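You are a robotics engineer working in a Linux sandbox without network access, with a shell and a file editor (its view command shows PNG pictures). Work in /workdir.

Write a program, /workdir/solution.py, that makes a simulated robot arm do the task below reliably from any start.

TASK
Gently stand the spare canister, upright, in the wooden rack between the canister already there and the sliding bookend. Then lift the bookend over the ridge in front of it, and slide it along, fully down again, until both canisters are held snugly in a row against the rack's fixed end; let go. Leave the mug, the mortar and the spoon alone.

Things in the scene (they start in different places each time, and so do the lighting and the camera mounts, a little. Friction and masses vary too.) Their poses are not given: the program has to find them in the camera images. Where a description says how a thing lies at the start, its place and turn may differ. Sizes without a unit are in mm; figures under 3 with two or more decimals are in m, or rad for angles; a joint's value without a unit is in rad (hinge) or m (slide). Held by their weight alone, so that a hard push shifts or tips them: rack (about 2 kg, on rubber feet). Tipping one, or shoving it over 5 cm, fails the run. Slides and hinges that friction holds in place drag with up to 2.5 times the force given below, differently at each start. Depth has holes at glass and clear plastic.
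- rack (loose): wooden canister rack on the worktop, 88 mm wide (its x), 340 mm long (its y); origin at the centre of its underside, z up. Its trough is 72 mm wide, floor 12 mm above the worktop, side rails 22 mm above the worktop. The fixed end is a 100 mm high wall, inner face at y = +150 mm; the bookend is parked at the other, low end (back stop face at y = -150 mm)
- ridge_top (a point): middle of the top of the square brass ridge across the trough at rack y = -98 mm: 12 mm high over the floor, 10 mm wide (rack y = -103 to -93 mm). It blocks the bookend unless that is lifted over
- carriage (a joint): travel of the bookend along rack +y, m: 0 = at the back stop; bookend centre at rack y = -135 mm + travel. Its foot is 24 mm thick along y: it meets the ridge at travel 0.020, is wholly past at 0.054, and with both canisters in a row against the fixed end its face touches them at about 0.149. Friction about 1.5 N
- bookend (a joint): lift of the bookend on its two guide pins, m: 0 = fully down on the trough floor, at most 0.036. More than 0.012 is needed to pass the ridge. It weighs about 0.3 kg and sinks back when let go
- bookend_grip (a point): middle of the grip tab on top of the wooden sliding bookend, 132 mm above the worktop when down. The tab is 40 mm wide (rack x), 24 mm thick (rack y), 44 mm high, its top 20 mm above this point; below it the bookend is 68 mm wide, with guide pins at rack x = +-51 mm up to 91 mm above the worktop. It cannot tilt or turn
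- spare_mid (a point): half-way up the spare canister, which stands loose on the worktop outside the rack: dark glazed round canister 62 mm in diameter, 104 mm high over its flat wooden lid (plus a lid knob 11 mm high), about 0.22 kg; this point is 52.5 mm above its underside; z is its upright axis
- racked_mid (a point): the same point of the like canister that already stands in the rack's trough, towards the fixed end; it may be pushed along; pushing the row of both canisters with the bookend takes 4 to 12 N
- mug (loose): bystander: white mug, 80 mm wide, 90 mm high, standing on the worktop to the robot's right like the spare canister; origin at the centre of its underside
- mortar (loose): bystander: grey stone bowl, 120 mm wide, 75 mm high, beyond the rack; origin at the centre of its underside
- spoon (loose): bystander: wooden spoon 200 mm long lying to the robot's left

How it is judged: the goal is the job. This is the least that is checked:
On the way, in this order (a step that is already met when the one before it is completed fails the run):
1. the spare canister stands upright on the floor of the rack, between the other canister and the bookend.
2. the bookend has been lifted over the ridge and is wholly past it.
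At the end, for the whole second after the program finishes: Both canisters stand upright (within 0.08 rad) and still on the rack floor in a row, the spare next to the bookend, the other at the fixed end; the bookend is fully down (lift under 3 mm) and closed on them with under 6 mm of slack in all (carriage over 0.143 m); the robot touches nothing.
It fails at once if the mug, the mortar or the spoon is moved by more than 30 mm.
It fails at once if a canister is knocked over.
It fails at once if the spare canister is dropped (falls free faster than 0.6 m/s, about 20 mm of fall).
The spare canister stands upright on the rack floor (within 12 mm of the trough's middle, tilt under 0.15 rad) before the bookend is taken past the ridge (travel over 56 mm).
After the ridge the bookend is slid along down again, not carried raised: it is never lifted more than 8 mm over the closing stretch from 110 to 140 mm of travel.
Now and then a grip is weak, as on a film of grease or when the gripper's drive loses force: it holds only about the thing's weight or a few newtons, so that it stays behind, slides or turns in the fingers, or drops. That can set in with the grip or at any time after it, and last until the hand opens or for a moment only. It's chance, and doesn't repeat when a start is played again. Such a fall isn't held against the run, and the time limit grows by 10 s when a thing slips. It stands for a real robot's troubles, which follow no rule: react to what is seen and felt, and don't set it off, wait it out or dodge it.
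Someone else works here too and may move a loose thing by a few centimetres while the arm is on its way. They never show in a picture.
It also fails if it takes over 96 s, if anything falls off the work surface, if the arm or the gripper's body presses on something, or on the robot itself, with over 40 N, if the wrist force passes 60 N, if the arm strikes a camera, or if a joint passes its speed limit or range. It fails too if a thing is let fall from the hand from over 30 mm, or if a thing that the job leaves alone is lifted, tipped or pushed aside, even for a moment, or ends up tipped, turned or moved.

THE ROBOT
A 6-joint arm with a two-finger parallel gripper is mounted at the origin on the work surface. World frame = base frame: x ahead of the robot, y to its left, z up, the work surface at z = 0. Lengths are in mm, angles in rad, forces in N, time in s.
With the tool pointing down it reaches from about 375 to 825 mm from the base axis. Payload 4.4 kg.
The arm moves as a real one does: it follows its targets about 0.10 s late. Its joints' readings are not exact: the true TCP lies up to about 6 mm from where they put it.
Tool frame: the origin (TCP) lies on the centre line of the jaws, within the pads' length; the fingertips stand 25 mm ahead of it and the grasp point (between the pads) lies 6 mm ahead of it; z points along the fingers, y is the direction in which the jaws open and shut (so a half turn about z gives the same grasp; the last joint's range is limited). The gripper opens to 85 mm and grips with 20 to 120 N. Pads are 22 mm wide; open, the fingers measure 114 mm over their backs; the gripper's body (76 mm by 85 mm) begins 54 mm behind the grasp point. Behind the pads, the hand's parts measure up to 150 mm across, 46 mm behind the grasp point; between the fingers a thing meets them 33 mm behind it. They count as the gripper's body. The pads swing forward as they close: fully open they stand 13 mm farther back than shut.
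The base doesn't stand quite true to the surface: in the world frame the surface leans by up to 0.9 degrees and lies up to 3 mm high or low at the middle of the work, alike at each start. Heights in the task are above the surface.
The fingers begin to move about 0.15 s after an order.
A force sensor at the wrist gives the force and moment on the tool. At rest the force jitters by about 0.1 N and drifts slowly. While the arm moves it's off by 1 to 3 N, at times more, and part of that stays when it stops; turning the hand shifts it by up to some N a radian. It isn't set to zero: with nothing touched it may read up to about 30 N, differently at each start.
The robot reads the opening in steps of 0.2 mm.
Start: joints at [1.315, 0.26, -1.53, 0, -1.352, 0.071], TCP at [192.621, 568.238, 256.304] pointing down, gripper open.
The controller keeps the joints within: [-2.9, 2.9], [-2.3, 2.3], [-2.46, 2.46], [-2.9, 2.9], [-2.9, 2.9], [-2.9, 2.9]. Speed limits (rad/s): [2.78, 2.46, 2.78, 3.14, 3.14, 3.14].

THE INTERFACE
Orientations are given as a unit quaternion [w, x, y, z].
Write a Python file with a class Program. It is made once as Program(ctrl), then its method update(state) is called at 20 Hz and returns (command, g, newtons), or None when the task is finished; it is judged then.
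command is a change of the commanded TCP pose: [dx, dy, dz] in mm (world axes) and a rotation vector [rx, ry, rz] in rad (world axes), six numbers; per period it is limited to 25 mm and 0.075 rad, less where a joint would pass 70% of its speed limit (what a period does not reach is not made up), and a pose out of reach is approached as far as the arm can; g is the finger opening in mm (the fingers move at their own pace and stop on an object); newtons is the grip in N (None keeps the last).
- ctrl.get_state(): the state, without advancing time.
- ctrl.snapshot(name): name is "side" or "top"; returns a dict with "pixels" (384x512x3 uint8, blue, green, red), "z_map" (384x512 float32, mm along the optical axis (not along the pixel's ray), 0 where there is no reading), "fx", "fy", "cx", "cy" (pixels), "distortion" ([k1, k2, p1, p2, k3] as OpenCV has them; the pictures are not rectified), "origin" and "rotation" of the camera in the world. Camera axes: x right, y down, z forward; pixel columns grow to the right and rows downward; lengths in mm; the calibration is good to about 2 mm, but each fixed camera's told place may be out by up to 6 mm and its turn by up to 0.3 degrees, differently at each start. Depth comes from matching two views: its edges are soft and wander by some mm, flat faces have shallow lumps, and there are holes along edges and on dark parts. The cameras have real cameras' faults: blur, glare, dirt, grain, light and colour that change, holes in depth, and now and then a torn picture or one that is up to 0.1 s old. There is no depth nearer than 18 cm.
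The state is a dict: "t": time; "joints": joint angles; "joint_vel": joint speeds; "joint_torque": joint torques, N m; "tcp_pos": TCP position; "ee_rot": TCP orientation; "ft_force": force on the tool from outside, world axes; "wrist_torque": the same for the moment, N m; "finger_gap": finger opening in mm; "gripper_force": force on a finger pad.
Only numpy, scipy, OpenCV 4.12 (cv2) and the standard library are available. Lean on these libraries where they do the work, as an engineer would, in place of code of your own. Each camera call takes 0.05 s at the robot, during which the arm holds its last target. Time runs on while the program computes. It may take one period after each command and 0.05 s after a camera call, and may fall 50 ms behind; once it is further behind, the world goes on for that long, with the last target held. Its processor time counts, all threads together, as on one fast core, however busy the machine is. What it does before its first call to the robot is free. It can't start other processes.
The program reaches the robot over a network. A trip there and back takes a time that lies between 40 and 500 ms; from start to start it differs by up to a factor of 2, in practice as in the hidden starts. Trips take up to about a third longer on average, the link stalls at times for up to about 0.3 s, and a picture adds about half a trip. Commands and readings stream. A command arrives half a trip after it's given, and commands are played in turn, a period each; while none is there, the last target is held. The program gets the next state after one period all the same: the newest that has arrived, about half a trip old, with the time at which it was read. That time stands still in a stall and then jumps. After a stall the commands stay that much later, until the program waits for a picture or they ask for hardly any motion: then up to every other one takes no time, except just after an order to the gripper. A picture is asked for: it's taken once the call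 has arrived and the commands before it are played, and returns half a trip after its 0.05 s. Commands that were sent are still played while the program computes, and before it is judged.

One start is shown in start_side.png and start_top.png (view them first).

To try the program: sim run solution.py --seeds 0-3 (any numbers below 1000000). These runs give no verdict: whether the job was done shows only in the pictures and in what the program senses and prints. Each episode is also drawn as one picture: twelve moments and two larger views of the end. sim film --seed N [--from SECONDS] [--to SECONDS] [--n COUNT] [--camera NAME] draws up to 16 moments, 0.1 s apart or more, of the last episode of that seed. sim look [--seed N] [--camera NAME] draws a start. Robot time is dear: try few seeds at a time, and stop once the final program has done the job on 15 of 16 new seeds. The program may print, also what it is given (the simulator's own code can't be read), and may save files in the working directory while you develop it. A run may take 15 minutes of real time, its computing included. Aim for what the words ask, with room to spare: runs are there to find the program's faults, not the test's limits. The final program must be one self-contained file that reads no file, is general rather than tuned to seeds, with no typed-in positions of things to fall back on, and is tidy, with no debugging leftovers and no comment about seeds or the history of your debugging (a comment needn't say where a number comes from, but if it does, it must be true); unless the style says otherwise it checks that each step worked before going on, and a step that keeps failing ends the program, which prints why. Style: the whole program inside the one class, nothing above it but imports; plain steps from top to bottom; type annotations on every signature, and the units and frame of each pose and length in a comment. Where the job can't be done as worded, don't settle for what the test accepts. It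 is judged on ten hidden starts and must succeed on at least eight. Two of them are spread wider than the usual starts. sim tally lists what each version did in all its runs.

View /workdir/start_side.png

View /workdir/start_top.png

```bash
cd /workdir; ls -la; sim --help; sim run --help; nproc; python3 --version
```

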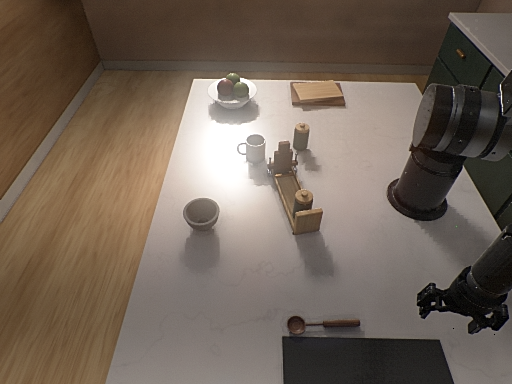

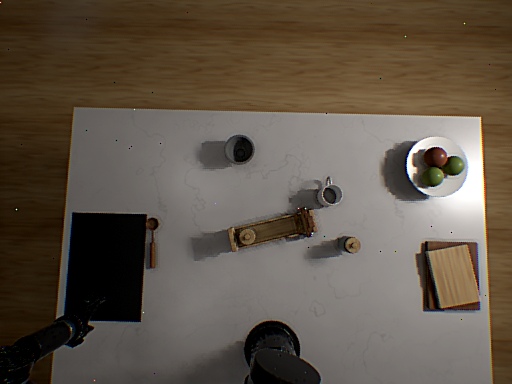

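```text
total 472
drwxr-xr-x  3 agent agent   4096 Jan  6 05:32 .
drwxr-xr-x 23 root  root    4096 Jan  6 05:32 ..
drwxr-xr-x  2 agent agent   4096 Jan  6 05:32 pics
-rw-r--r--  1 agent agent 256063 Jan  1  1970 start_side.png
-rw-r--r--  1 agent agent 210685 Jan  1  1970 start_top.png
usage: sim [-h] {run,look,film,tally} ...

positional arguments:
  {run,look,film,tally}

options:
  -h, --help            show this help message and exit
usage: sim run [-h] [--seeds SEEDS] [--film] program

positional arguments:
  program

options:
  -h, --help     show this help message and exit
  --seeds SEEDS
  --film
4
Python 3.13.15
```

```bash
cd /workdir; sim look --help; sim film --help; mkdir -p data; cat > cap.py <<'E'
import pickle, time, os, numpy as np
class Program:
    def __init__(s, ctrl):
        s.c=ctrl
        d={'state':ctrl.get_state(),'top':[], 'side':[]}
        for i in range(5):
            for n in ('top','side'):
                d[n].append(ctrl.snapshot(n))
                print(n, ctrl.get_state()['t'])
        k=len(os.listdir('data'))
        fn='data/c_%.0f_%.0f.pkl'%(d['top'][0]['origin'][0]*100,d['top'][0]['origin'][1]*100)
        pickle.dump(d,open(fn,'wb'))
        print(fn,d['state'])
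        for n in ('top','side'):
            print({k:v for k,v in d[n][0].items() if k not in('pixels','z_map')})
    def update(s,st): return None
E
sim run cap.py --seeds 0-5; ls data pics
```

```text
usage: sim look [-h] [--seed SEED] [--camera CAMERA]

options:
  -h, --help       show this help message and exit
  --seed SEED
  --camera CAMERA
usage: sim film [-h] [--seed SEED] [--from START] [--to STOP] [--n N]
                [--camera CAMERA]

options:
  -h, --help       show this help message and exit
  --seed SEED
  --from START
  --to STOP
  --n N
  --camera CAMERA
seed 0: ran (3.86 s)
  peaks (forces smoothed over 0.04 s; joint_speed as a share of its limit): {'wrist_N': 0.03, 'joint_speed': 0.0}
  printed:
    top 0.1917
    side 0.4417
    top 0.7083
    side 0.9583
    top 1.2167
    side 1.4667
    top 1.725
    side 1.975
    top 2.2333
    side 2.4917
    data/c_50135_6172.pkl {'t': 0.0, 'joints': array([ 1.31518170e+00,  2.60495173e-01, -1.53040062e+00,  8.71667046e-05,
           -1.35169998e+00,  7.12361886e-02]), 'joint_vel': array([ 1.89947977e-03, -9.21166970e-04, -4.00925326e-03, -1.56607380e-03,
           -2.78571846e-03, -7.80757857e-05]), 'joint_torque': array([-6.09094772e-01, -5.66981244e+01,  4.66328451e+01, -1.32448781e+00,
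           -6.42900801e-03,  1.39504912e-03]), 'tcp_pos': array([192.53468322, 567.97872586, 255.75136184]), 'ee_rot': array([ 2.87761124e-04,  8.12706929e-01,  5.82672459e-01, -4.12995066e-04]), 'ft_force': array([  7.1254927 ,  13.88060002, -23.26183126]), 'wrist_torque': array([ 0.34822452, -0.43267751, -0.14999469]), 'gripper_force': 0.0, 'finger_gap': 85.49999999999999}
    {'fx': 305.84000000000003, 'fy': 305.84000000000003, 'cx': 257.65999999999997, 'cy': 196.94, 'distortion': array([0., 0., 0., 0., 0.]), 'origin': array([ 501.34565971,   61.71538185, 1237.63934864]), 'rotation': array([ 0.02456318, -0.70408713,  0.70913555, -0.0280132 ])}
    {'fx': 347.024, 'fy': 346.624, 'cx': 255.06, 'cy': 190.60399999999998, 'distortion': array([-0.05472,  0.0615 ,  0.0004 ,  0.00075, -0.02051]), 'origin': array([605.64796411, 849.01296448, 919.83277929]), 'rotation': array([-0.01126986, -0.00570209,  0.92735797, -0.37396212])}
seed 1: ran (5.36 s)
  peaks (forces smoothed over 0.04 s; joint_speed as a share of its limit): {'wrist_N': 0.03, 'joint_speed': 0.0}
  printed:
    top 0.2667
    side 0.6833
    top 1.0833
    side 1.5
    top 1.9083
    side 2.3083
    top 2.7167
    side 3.1167
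    top 3.525
    side 3.9417
    data/c_48405_7234.pkl {'t': 0.0, 'joints': array([ 1.31521149e+00,  2.60522477e-01, -1.53044217e+00,  5.75117950e-05,
           -1.35169156e+00,  7.13149906e-02]), 'joint_vel': array([-0.00076159,  0.0009547 , -0.00344169, -0.00012467,  0.00461921,
            0.00327959]), 'joint_torque': array([-6.08325642e-01, -5.67027753e+01,  4.66346005e+01, -1.32396109e+00,
           -2.50969377e-03,  3.27920676e-03]), 'tcp_pos': array([192.5227481 , 567.96459317, 255.7160398 ]), 'ee_rot': array([ 3.18224442e-04,  8.12719314e-01,  5.82655158e-01, -4.26975135e-04]), 'ft_force': array([  2.11827341, -13.10059121,  -5.99481116]), 'wrist_torque': array([-0.13529193,  0.05656899, -0.15008441]), 'gripper_force': 0.0, 'finger_gap': 85.49999999999999}
    {'fx': 305.84000000000003, 'fy': 305.84000000000003, 'cx': 257.65999999999997, 'cy': 196.94, 'distortion': array([0., 0., 0., 0., 0.]), 'origin': array([ 484.0521091 ,   72.34000166, 1258.84756431]), 'rotation': array([ 0.02940637, -0.69933629,  0.71355606, -0.03002954])}
    {'fx': 347.024, 'fy': 346.624, 'cx': 255.06, 'cy': 190.60399999999998, 'distortion': array([-0.05472,  0.0615 ,  0.0004 ,  0.00075, -0.02051]), 'origin': array([605.35945824, 863.37735777, 934.219406  ]), 'rotation': array([-0.00389826,  0.01638988,  0.92843167, -0.37112103])}
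seed 2: ran (4.06 s)
  peaks (forces smoothed over 0.04 s; joint_speed as a share of its limit): {'wrist_N': 0.03, 'joint_speed': 0.0}
  printed:
    top 0.1917
    side 0.475
    top 0.7333
    side 1.0083
    top 1.2917
    side 1.5583
    top 1.85
    side 2.125
    top 2.4083
    side 2.6833
    data/c_49553_8931.pkl {'t': 0.0, 'joints': array([ 1.31525159e+00,  2.60523496e-01, -1.53042301e+00,  8.43884974e-05,
           -1.35172397e+00,  7.13388920e-02]), 'joint_vel': array([-0.00124147, -0.00144787,  0.00229145,  0.0014239 ,  0.00275462,
           -0.00290762]), 'joint_torque': array([-6.09082031e-01, -5.67059017e+01,  4.66327065e+01, -1.32455852e+00,
           -6.10717973e-03, -2.57851950e-03]), 'tcp_pos': array([192.49062398, 567.97183846, 255.72337599]), 'ee_rot': array([ 3.12709884e-04,  8.12716296e-01,  5.82659360e-01, -4.40835162e-04]), 'ft_force': array([ -0.5310971 ,  -5.10082418, -19.9274956 ]), 'wrist_torque': array([ 0.16750356,  0.27612265, -0.07303328]), 'gripper_force': 0.0, 'finger_gap': 85.49999999999999}
    {'fx': 305.84000000000003, 'fy': 305.84000000000003, 'cx': 257.65999999999997, 'cy': 196.94, 'distortion': array([0., 0., 0., 0., 0.]), 'origin': array([ 495.53409406,   89.30819702, 1264.00000212]), 'rotation': array([-0.01825222,  0.7121033 , -0.70081672,  0.03783738])}
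    {'fx': 347.024, 'fy': 346.624, 'cx': 255.06, 'cy': 190.60399999999998, 'distortion': array([-0.05472,  0.0615 ,  0.0004 ,  0.00075, -0.02051]), 'origin': array([601.85176928, 867.36224131, 956.00266689]), 'rotation': array([-0.00298836, -0.00831522,  0.92890992, -0.37020034])}
seed 3: ran (3.96 s)
  peaks (forces smoothed over 0.04 s; joint_speed as a share of its limit): {'wrist_N': 0.03, 'joint_speed': 0.0}
  printed:
    top 0.2
    side 0.45
    top 0.725
    side 0.9917
    top 1.2583
    side 1.525
    top 1.8
    side 2.0583
    top 2.3333
    side 2.5917
    data/c_50857_7251.pkl {'t': 0.0, 'joints': array([ 1.31522270e+00,  2.60518136e-01, -1.53045277e+00,  8.10028201e-05,
           -1.35165146e+00,  7.12992928e-02]), 'joint_vel': array([-0.0018752 ,  0.00219904,  0.00026549,  0.00218991, -0.00033728,
           -0.00200395]), 'joint_torque': array([-6.12050559e-01, -5.67111544e+01,  4.66319074e+01, -1.32057939e+00,
           -4.43349722e-03, -5.32288296e-04]), 'tcp_pos': array([192.51108872, 567.97734023, 255.71184783]), 'ee_rot': array([ 2.98593094e-04,  8.12712974e-01,  5.82664015e-01, -4.21284992e-04]), 'ft_force': array([ 6.51153072, -0.10064675,  0.46264896]), 'wrist_torque': array([-0.0093954 , -0.08374106, -0.03746997]), 'gripper_force': 0.0, 'finger_gap': 85.49999999999999}
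    {'fx': 305.84000000000003, 'fy': 305.84000000000003, 'cx': 257.65999999999997, 'cy': 196.94, 'distortion': array([0., 0., 0., 0., 0.]), 'origin': array([ 508.57251419,   72.51207722, 1264.82068303]), 'rotation': array([-0.01991938,  0.71502698, -0.69865387,  0.01491333])}
    {'fx': 347.024, 'fy': 346.624, 'cx': 255.06, 'cy': 190.60399999999998, 'distortion': array([-0.05472,  0.0615 ,  0.0004 ,  0.00075, -0.02051]), 'origin': array([585.20213188, 872.86920616, 920.67514849]), 'rotation': array([-0.00743891, -0.00304447,  0.9218263 , -0.3875199 ])}
seed 4: ran (5.2 s)
  peaks (forces smoothed over 0.04 s; joint_speed as a share of its limit): {'wrist_N': 0.03, 'joint_speed': 0.0}
  printed:
    top 0.2917
    side 0.675
    top 1.0667
    side 1.4417
    top 1.8417
    side 2.225
    top 2.6333
    side 3.0
    top 3.4
    side 3.7917
    data/c_48514_5925.pkl {'t': 0.0, 'joints': array([ 1.31521851e+00,  2.60523731e-01, -1.53043142e+00,  1.04891333e-04,
           -1.35168534e+00,  7.12972619e-02]), 'joint_vel': array([-0.00044538,  0.00118759, -0.00125019, -0.0016822 , -0.00135318,
            0.00083729]), 'joint_torque': array([-6.09700574e-01, -5.67086536e+01,  4.66318915e+01, -1.32315200e+00,
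           -9.27910020e-03, -1.96453321e-03]), 'tcp_pos': array([192.50510738, 567.97592626, 255.71772776]), 'ee_rot': array([ 2.95418733e-04,  8.12715113e-01,  5.82661023e-01, -4.35709571e-04]), 'ft_force': array([-16.12128491,  -1.28061251,  -4.91538368]), 'wrist_torque': array([ 0.0180851 ,  0.50183497, -0.16681322]), 'gripper_force': 0.0, 'finger_gap': 85.49999999999999}
    {'fx': 305.84000000000003, 'fy': 305.84000000000003, 'cx': 257.65999999999997, 'cy': 196.94, 'distortion': array([0., 0., 0., 0., 0.]), 'origin': array([ 485.1423576 ,   59.24547465, 1262.25791202]), 'rotation': array([-0.03550146,  0.71041123, -0.70239815,  0.02631268])}
    {'fx': 347.024, 'fy': 346.624, 'cx': 255.06, 'cy': 190.60399999999998, 'distortion': array([-0.05472,  0.0615 ,  0.0004 ,  0.00075, -0.02051]), 'origin': array([621.1384092 , 836.26995281, 948.67113815]), 'rotation': array([-0.0175556 ,  0.02365752,  0.92966749, -0.36721994])}
seed 5: ran (5.34 s)
  peaks (forces smoothed over 0.04 s; joint_speed as a share of its limit): {'wrist_N': 0.03, 'joint_speed': 0.0}
  printed:
    top 0.2833
    side 0.6917
    top 1.0917
    side 1.5083
    top 1.9083
    side 2.3083
    top 2.7083
    side 3.1167
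    top 3.525
    side 3.9167
    data/c_49391_8416.pkl {'t': 0.0, 'joints': array([ 1.31522494e+00,  2.60492141e-01, -1.53043917e+00,  3.55701948e-05,
           -1.35167969e+00,  7.12598275e-02]), 'joint_vel': array([ 0.00102084,  0.00433758, -0.0020317 , -0.0033991 ,  0.00160891,
           -0.00013858]), 'joint_torque': array([-6.09349748e-01, -5.67151541e+01,  4.66283390e+01, -1.32151726e+00,
           -1.02310349e-02,  1.62758112e-03]), 'tcp_pos': array([192.5242854 , 567.97348122, 255.73705292]), 'ee_rot': array([ 3.12006626e-04,  8.12697941e-01,  5.82684989e-01, -4.02751325e-04]), 'ft_force': array([  3.25345992, -16.35442291,  -3.1699033 ]), 'wrist_torque': array([-0.98039911, -0.32981955,  0.68057497]), 'gripper_force': 0.0, 'finger_gap': 85.49999999999999}
    {'fx': 305.84000000000003, 'fy': 305.84000000000003, 'cx': 257.65999999999997, 'cy': 196.94, 'distortion': array([0., 0., 0., 0., 0.]), 'origin': array([ 493.91488707,   84.16091853, 1249.78052105]), 'rotation': array([ 0.01731442, -0.70121202,  0.71202877, -0.03188953])}
    {'fx': 347.024, 'fy': 346.624, 'cx': 255.06, 'cy': 190.60399999999998, 'distortion': array([-0.05472,  0.0615 ,  0.0004 ,  0.00075, -0.02051]), 'origin': array([588.44022475, 860.07999808, 939.8430024 ]), 'rotation': array([ 1.58634472e-04,  1.17589237e-02,  9.26036245e-01, -3.77251344e-01])}
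6 run
data:
c_48405_7234.pkl
c_48514_5925.pkl
c_49391_8416.pkl
c_49553_8931.pkl
c_50135_6172.pkl
c_50857_7251.pkl

pics:
```

```bash
cd /workdir; cat > lib.py <<'E'
import pickle,glob,numpy as np,cv2
from scipy.spatial.transform import Rotation as R
F=['c_50135_6172','c_48405_7234','c_49553_8931','c_50857_7251','c_48514_5925','c_49391_8416']
def load(i): return pickle.load(open('data/'+F[i]+'.pkl','rb'))
def Rm(q): return R.from_quat(q,scalar_first=True).as_matrix()
def K(s): return np.array([[s['fx'],0,s['cx']],[0,s['fy'],s['cy']],[0,0,1]])
def cloud(s,z=None):
    z=s['z_map'] if z is None else z
    u,v=np.meshgrid(np.arange(512.),np.arange(384.))
    n=cv2.undistortPoints(np.stack([u,v],-1).reshape(-1,1,2),K(s),s['distortion']).reshape(384,512,2)
    P=np.dstack([n*z[...,None],z])@Rm(s['rotation']).T+s['origin']
    P[z<=0]=np.nan
    return P
def proj(s,p):
    q=(np.atleast_2d(p)-s['origin'])@Rm(s['rotation'])
    return cv2.projectPoints(q,np.zeros(3),np.zeros(3),K(s),s['distortion'])[0].reshape(-1,2)
E
cat > v.py <<'E'
from lib import *
import sys
for name in('top','side'):
  rows=[]
  for i in range(3):
    d=load(i); s=d[name][0]
    im=np.median([x['pixels'] for x in d[name]],0).astype(np.uint8)
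    P=cloud(s)
    c=proj(s,[520,-30,40])[0].astype(int)
    w,h=(85,55) if name=='top' else (70,70)
    sl=np.s_[c[1]-h:c[1]+h,c[0]-w:c[0]+w]
    hm=cv2.applyColorMap(np.clip((np.nan_to_num(P[...,2])+15)*1.5,0,255).astype(np.uint8),cv2.COLORMAP_TURBO);hm[np.isnan(P[...,2])]=0
    k=5 if name=='top' else 4.5
    rows.append(np.hstack([cv2.resize(im[sl],None,fx=k,fy=k,interpolation=cv2.INTER_CUBIC),cv2.resize(hm[sl],None,fx=k,fy=k,interpolation=cv2.INTER_NEAREST)]))
  cv2.imwrite(f'pics/{name}.png',np.vstack(rows))
E
python3 v.py
```

View /workdir/pics/top.png

View /workdir/pics/side.png

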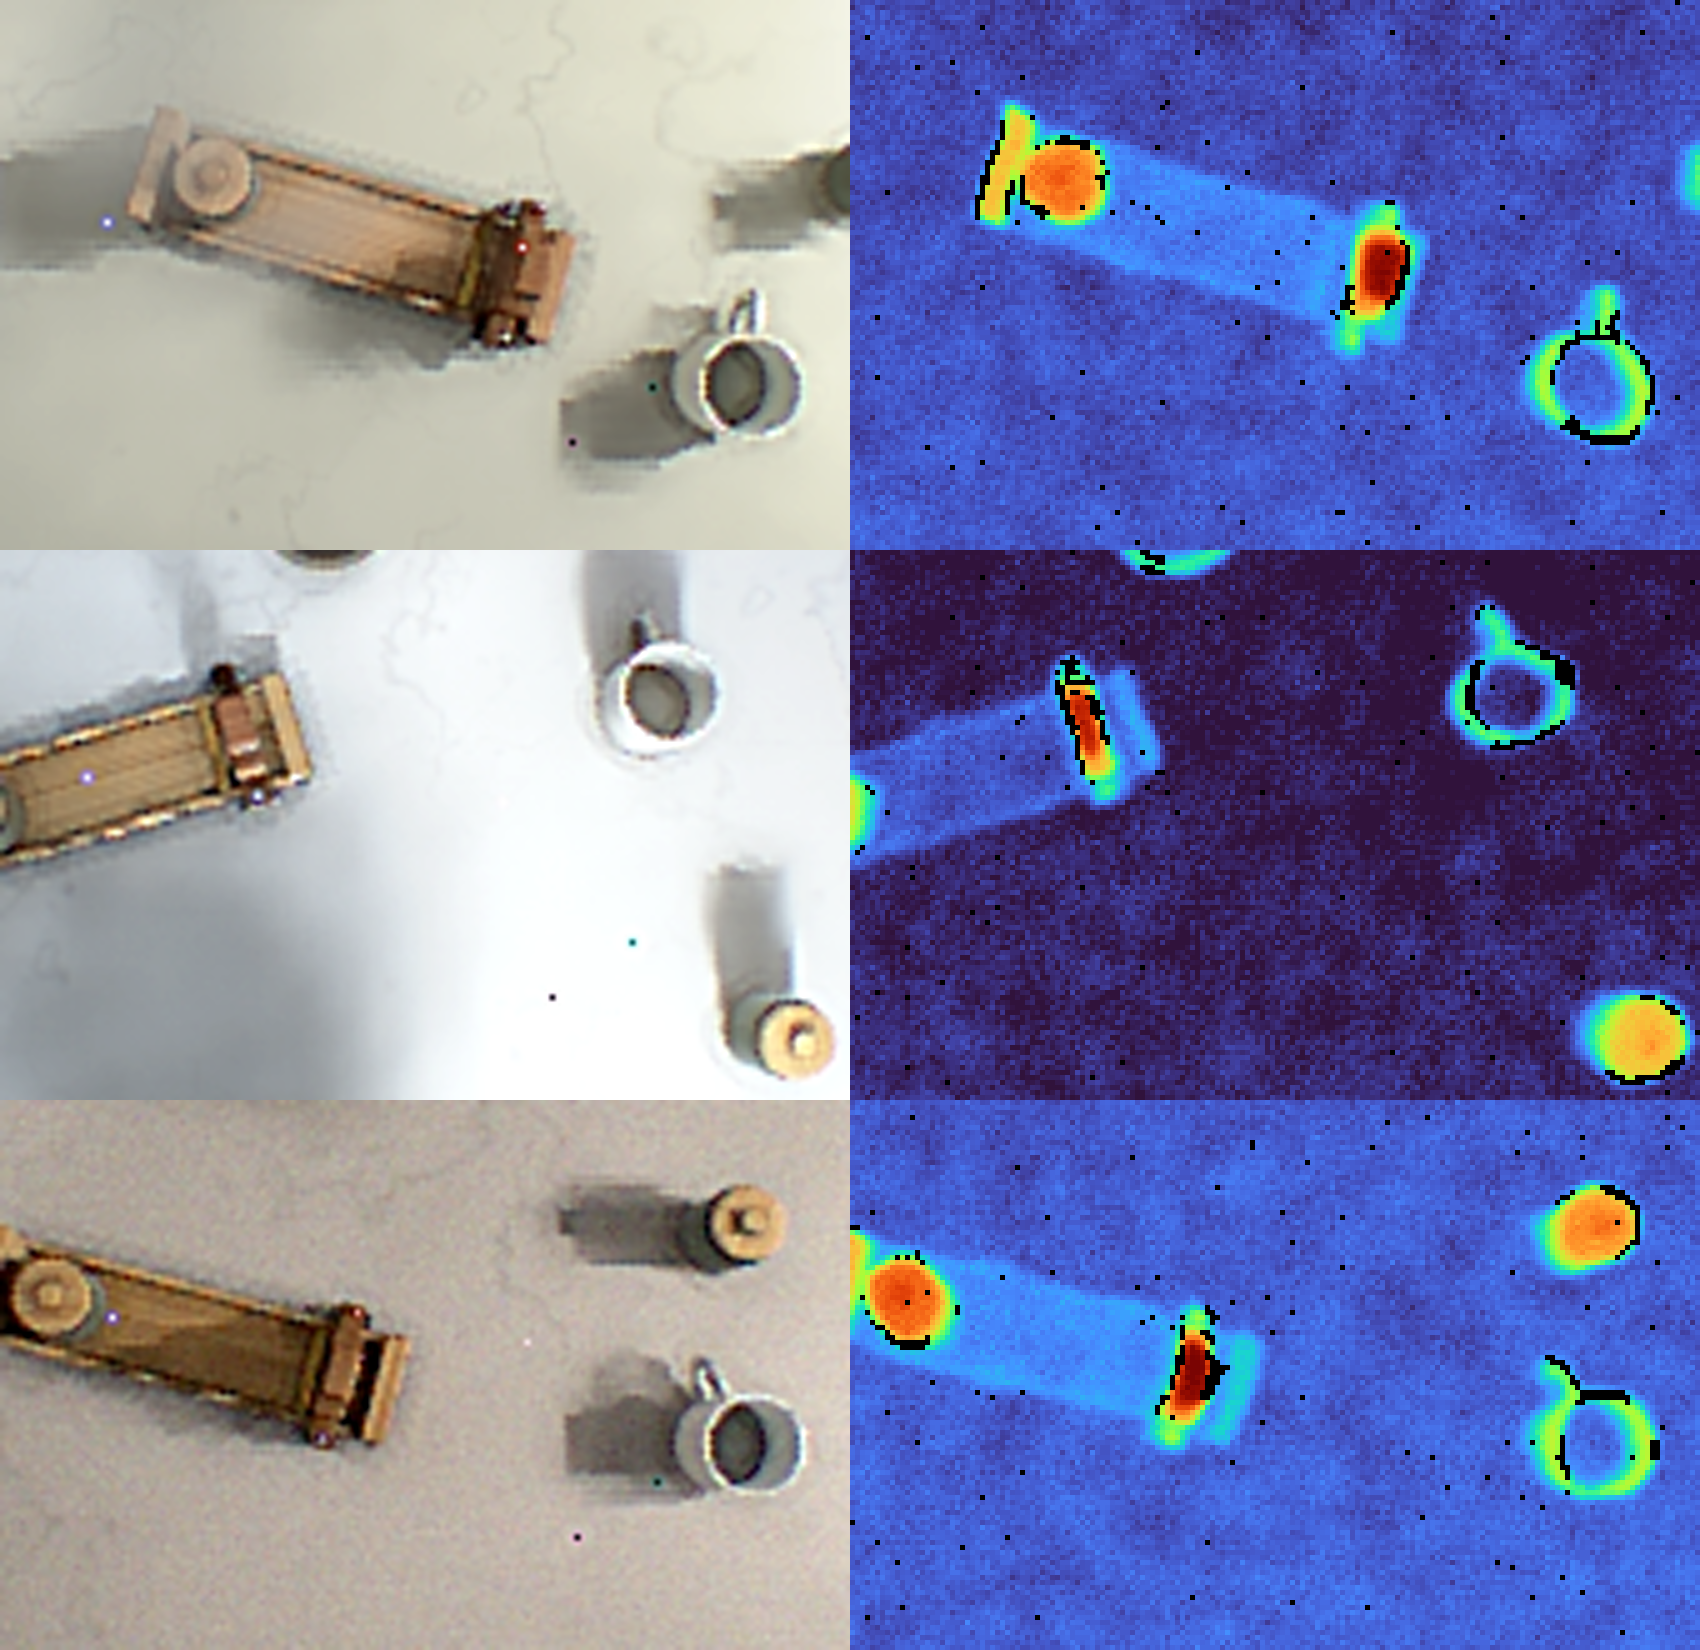

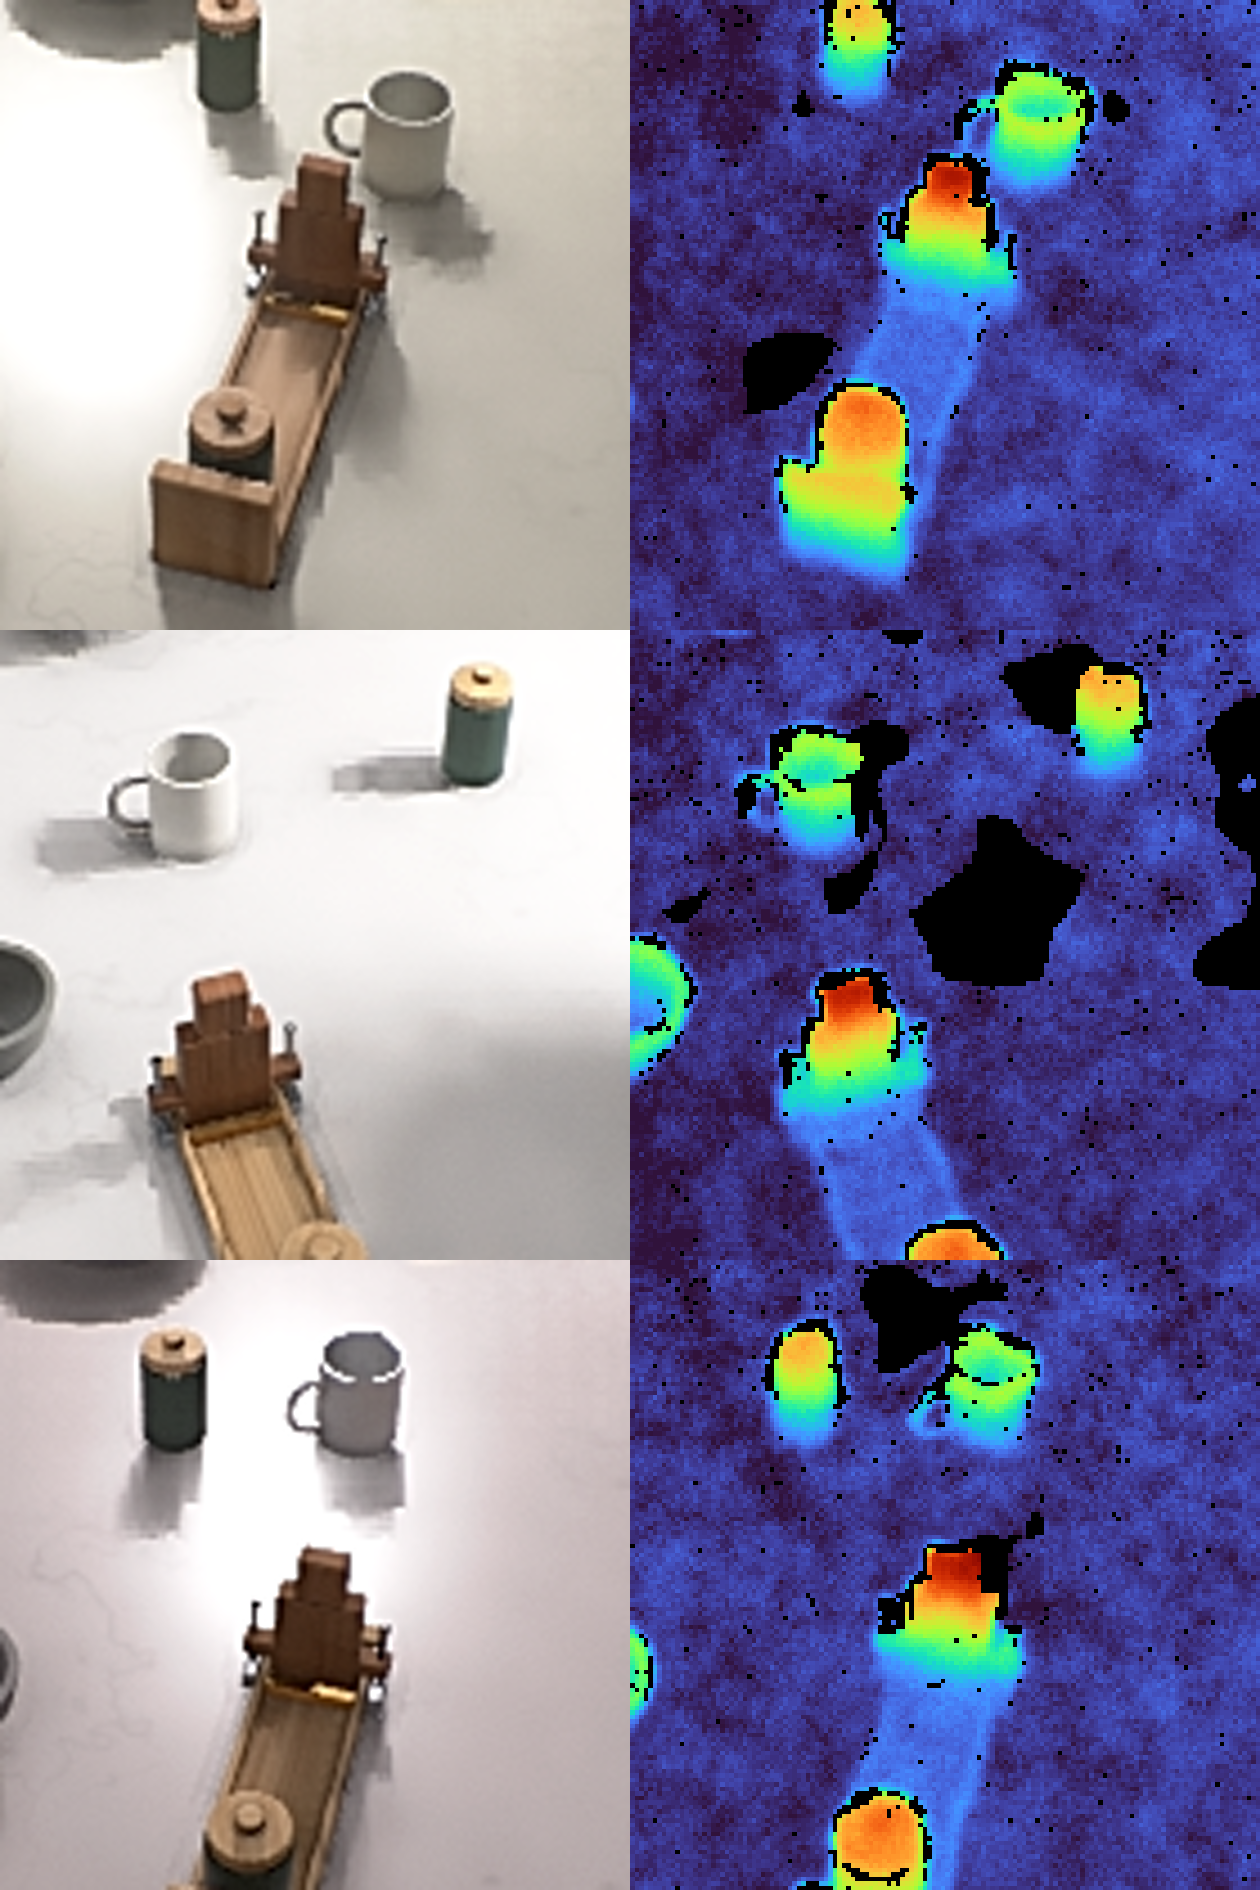

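```bash
cd /workdir; cat > v2.py <<'E'
from lib import *
for i in range(6):
  d=load(i)
  for name in('top','side'):
    out=[]
    for s in d[name][:3]:
      P=cloud(s).reshape(-1,3)
      m=(P[:,0]>300)&(P[:,0]<800)&(abs(P[:,1])<400)&(abs(P[:,2])<30)
      Q=P[m];A=np.c_[Q[:,0]-550,Q[:,1],np.ones(len(Q))];k=np.ones(len(Q),bool)
      for _ in range(5):
        c=np.linalg.lstsq(A[k],Q[k,2],rcond=None)[0];r=Q[:,2]-A@c;k=abs(r)<2.2*r[k].std()
      out.append('%.2f %.2f %.1f sd%.1f'%(np.degrees(c[0]),np.degrees(c[1]),c[2],r[k].std()))
    print(i,name,out)
rows=[]
d=load(2)
for name in('top','side'):
  r=[];r2=[]
  for s in d[name][:4]:
    P=cloud(s);c=proj(s,[520,60,40])[0].astype(int);sl=np.s_[c[1]-45:c[1]+45,c[0]-50:c[0]+50]
    hm=cv2.applyColorMap(np.clip((np.nan_to_num(P[...,2])+15)*1.5,0,255).astype(np.uint8),cv2.COLORMAP_TURBO);hm[np.isnan(P[...,2])]=0
    r.append(hm[sl]);r2.append(s['pixels'][sl])
  rows+=[np.hstack(r),np.hstack(r2)]
cv2.imwrite('pics/a.png',cv2.resize(np.vstack(rows),None,fx=4,fy=4,interpolation=0))
cv2.imwrite('pics/b.png',np.vstack([np.hstack([load(i+j)[n][0]['pixels'] for i in range(3)]) for j in (0,3) for n in('top','side')]))
E
python3 v2.py
```

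View /workdir/pics/a.png

View /workdir/pics/b.png

```text
0 top ['-0.65 -0.05 -0.5 sd2.6', '-0.63 -0.09 -0.6 sd2.6', '-0.61 -0.01 -0.4 sd2.6']
0 side ['-0.80 -0.01 -7.4 sd2.6', '-0.86 -0.06 -7.3 sd2.6', '-0.81 -0.06 -7.4 sd2.5']
1 top ['-0.68 0.16 -12.3 sd2.8', '-0.67 0.20 -12.2 sd2.8', '-0.67 0.16 -12.1 sd2.7']
1 side ['-0.58 -0.29 -8.1 sd2.7', '-0.53 -0.29 -8.3 sd2.7', '-0.66 -0.25 -8.3 sd2.7']
2 top ['-0.33 -0.13 3.3 sd2.7', '-0.34 -0.18 3.4 sd2.7', '-0.36 -0.16 3.3 sd2.7']
2 side ['-0.23 -0.01 -6.5 sd2.7', '-0.31 -0.04 -6.4 sd2.7', '-0.22 -0.04 -6.6 sd2.7']
3 top ['-0.58 -0.31 1.7 sd2.7', '-0.68 -0.32 1.9 sd2.7', '-0.61 -0.30 1.5 sd2.7']
3 side ['-0.62 -0.48 5.0 sd2.5', '-0.67 -0.46 5.2 sd2.5', '-0.64 -0.46 5.1 sd2.4']
4 top ['-0.60 -0.12 -10.8 sd2.8', '-0.68 -0.18 -10.7 sd2.7', '-0.66 -0.18 -10.8 sd2.7']
4 side ['-0.66 0.04 -4.8 sd2.6', '-0.62 -0.01 -4.6 sd2.6', '-0.68 -0.03 -4.7 sd2.6']
5 top ['-0.67 -0.15 -5.3 sd2.7', '-0.69 -0.13 -5.4 sd2.7', '-0.67 -0.10 -5.6 sd2.7']
5 side ['-0.55 -0.03 -2.6 sd2.6', '-0.44 -0.06 -2.7 sd2.7', '-0.46 -0.06 -2.6 sd2.6']
```

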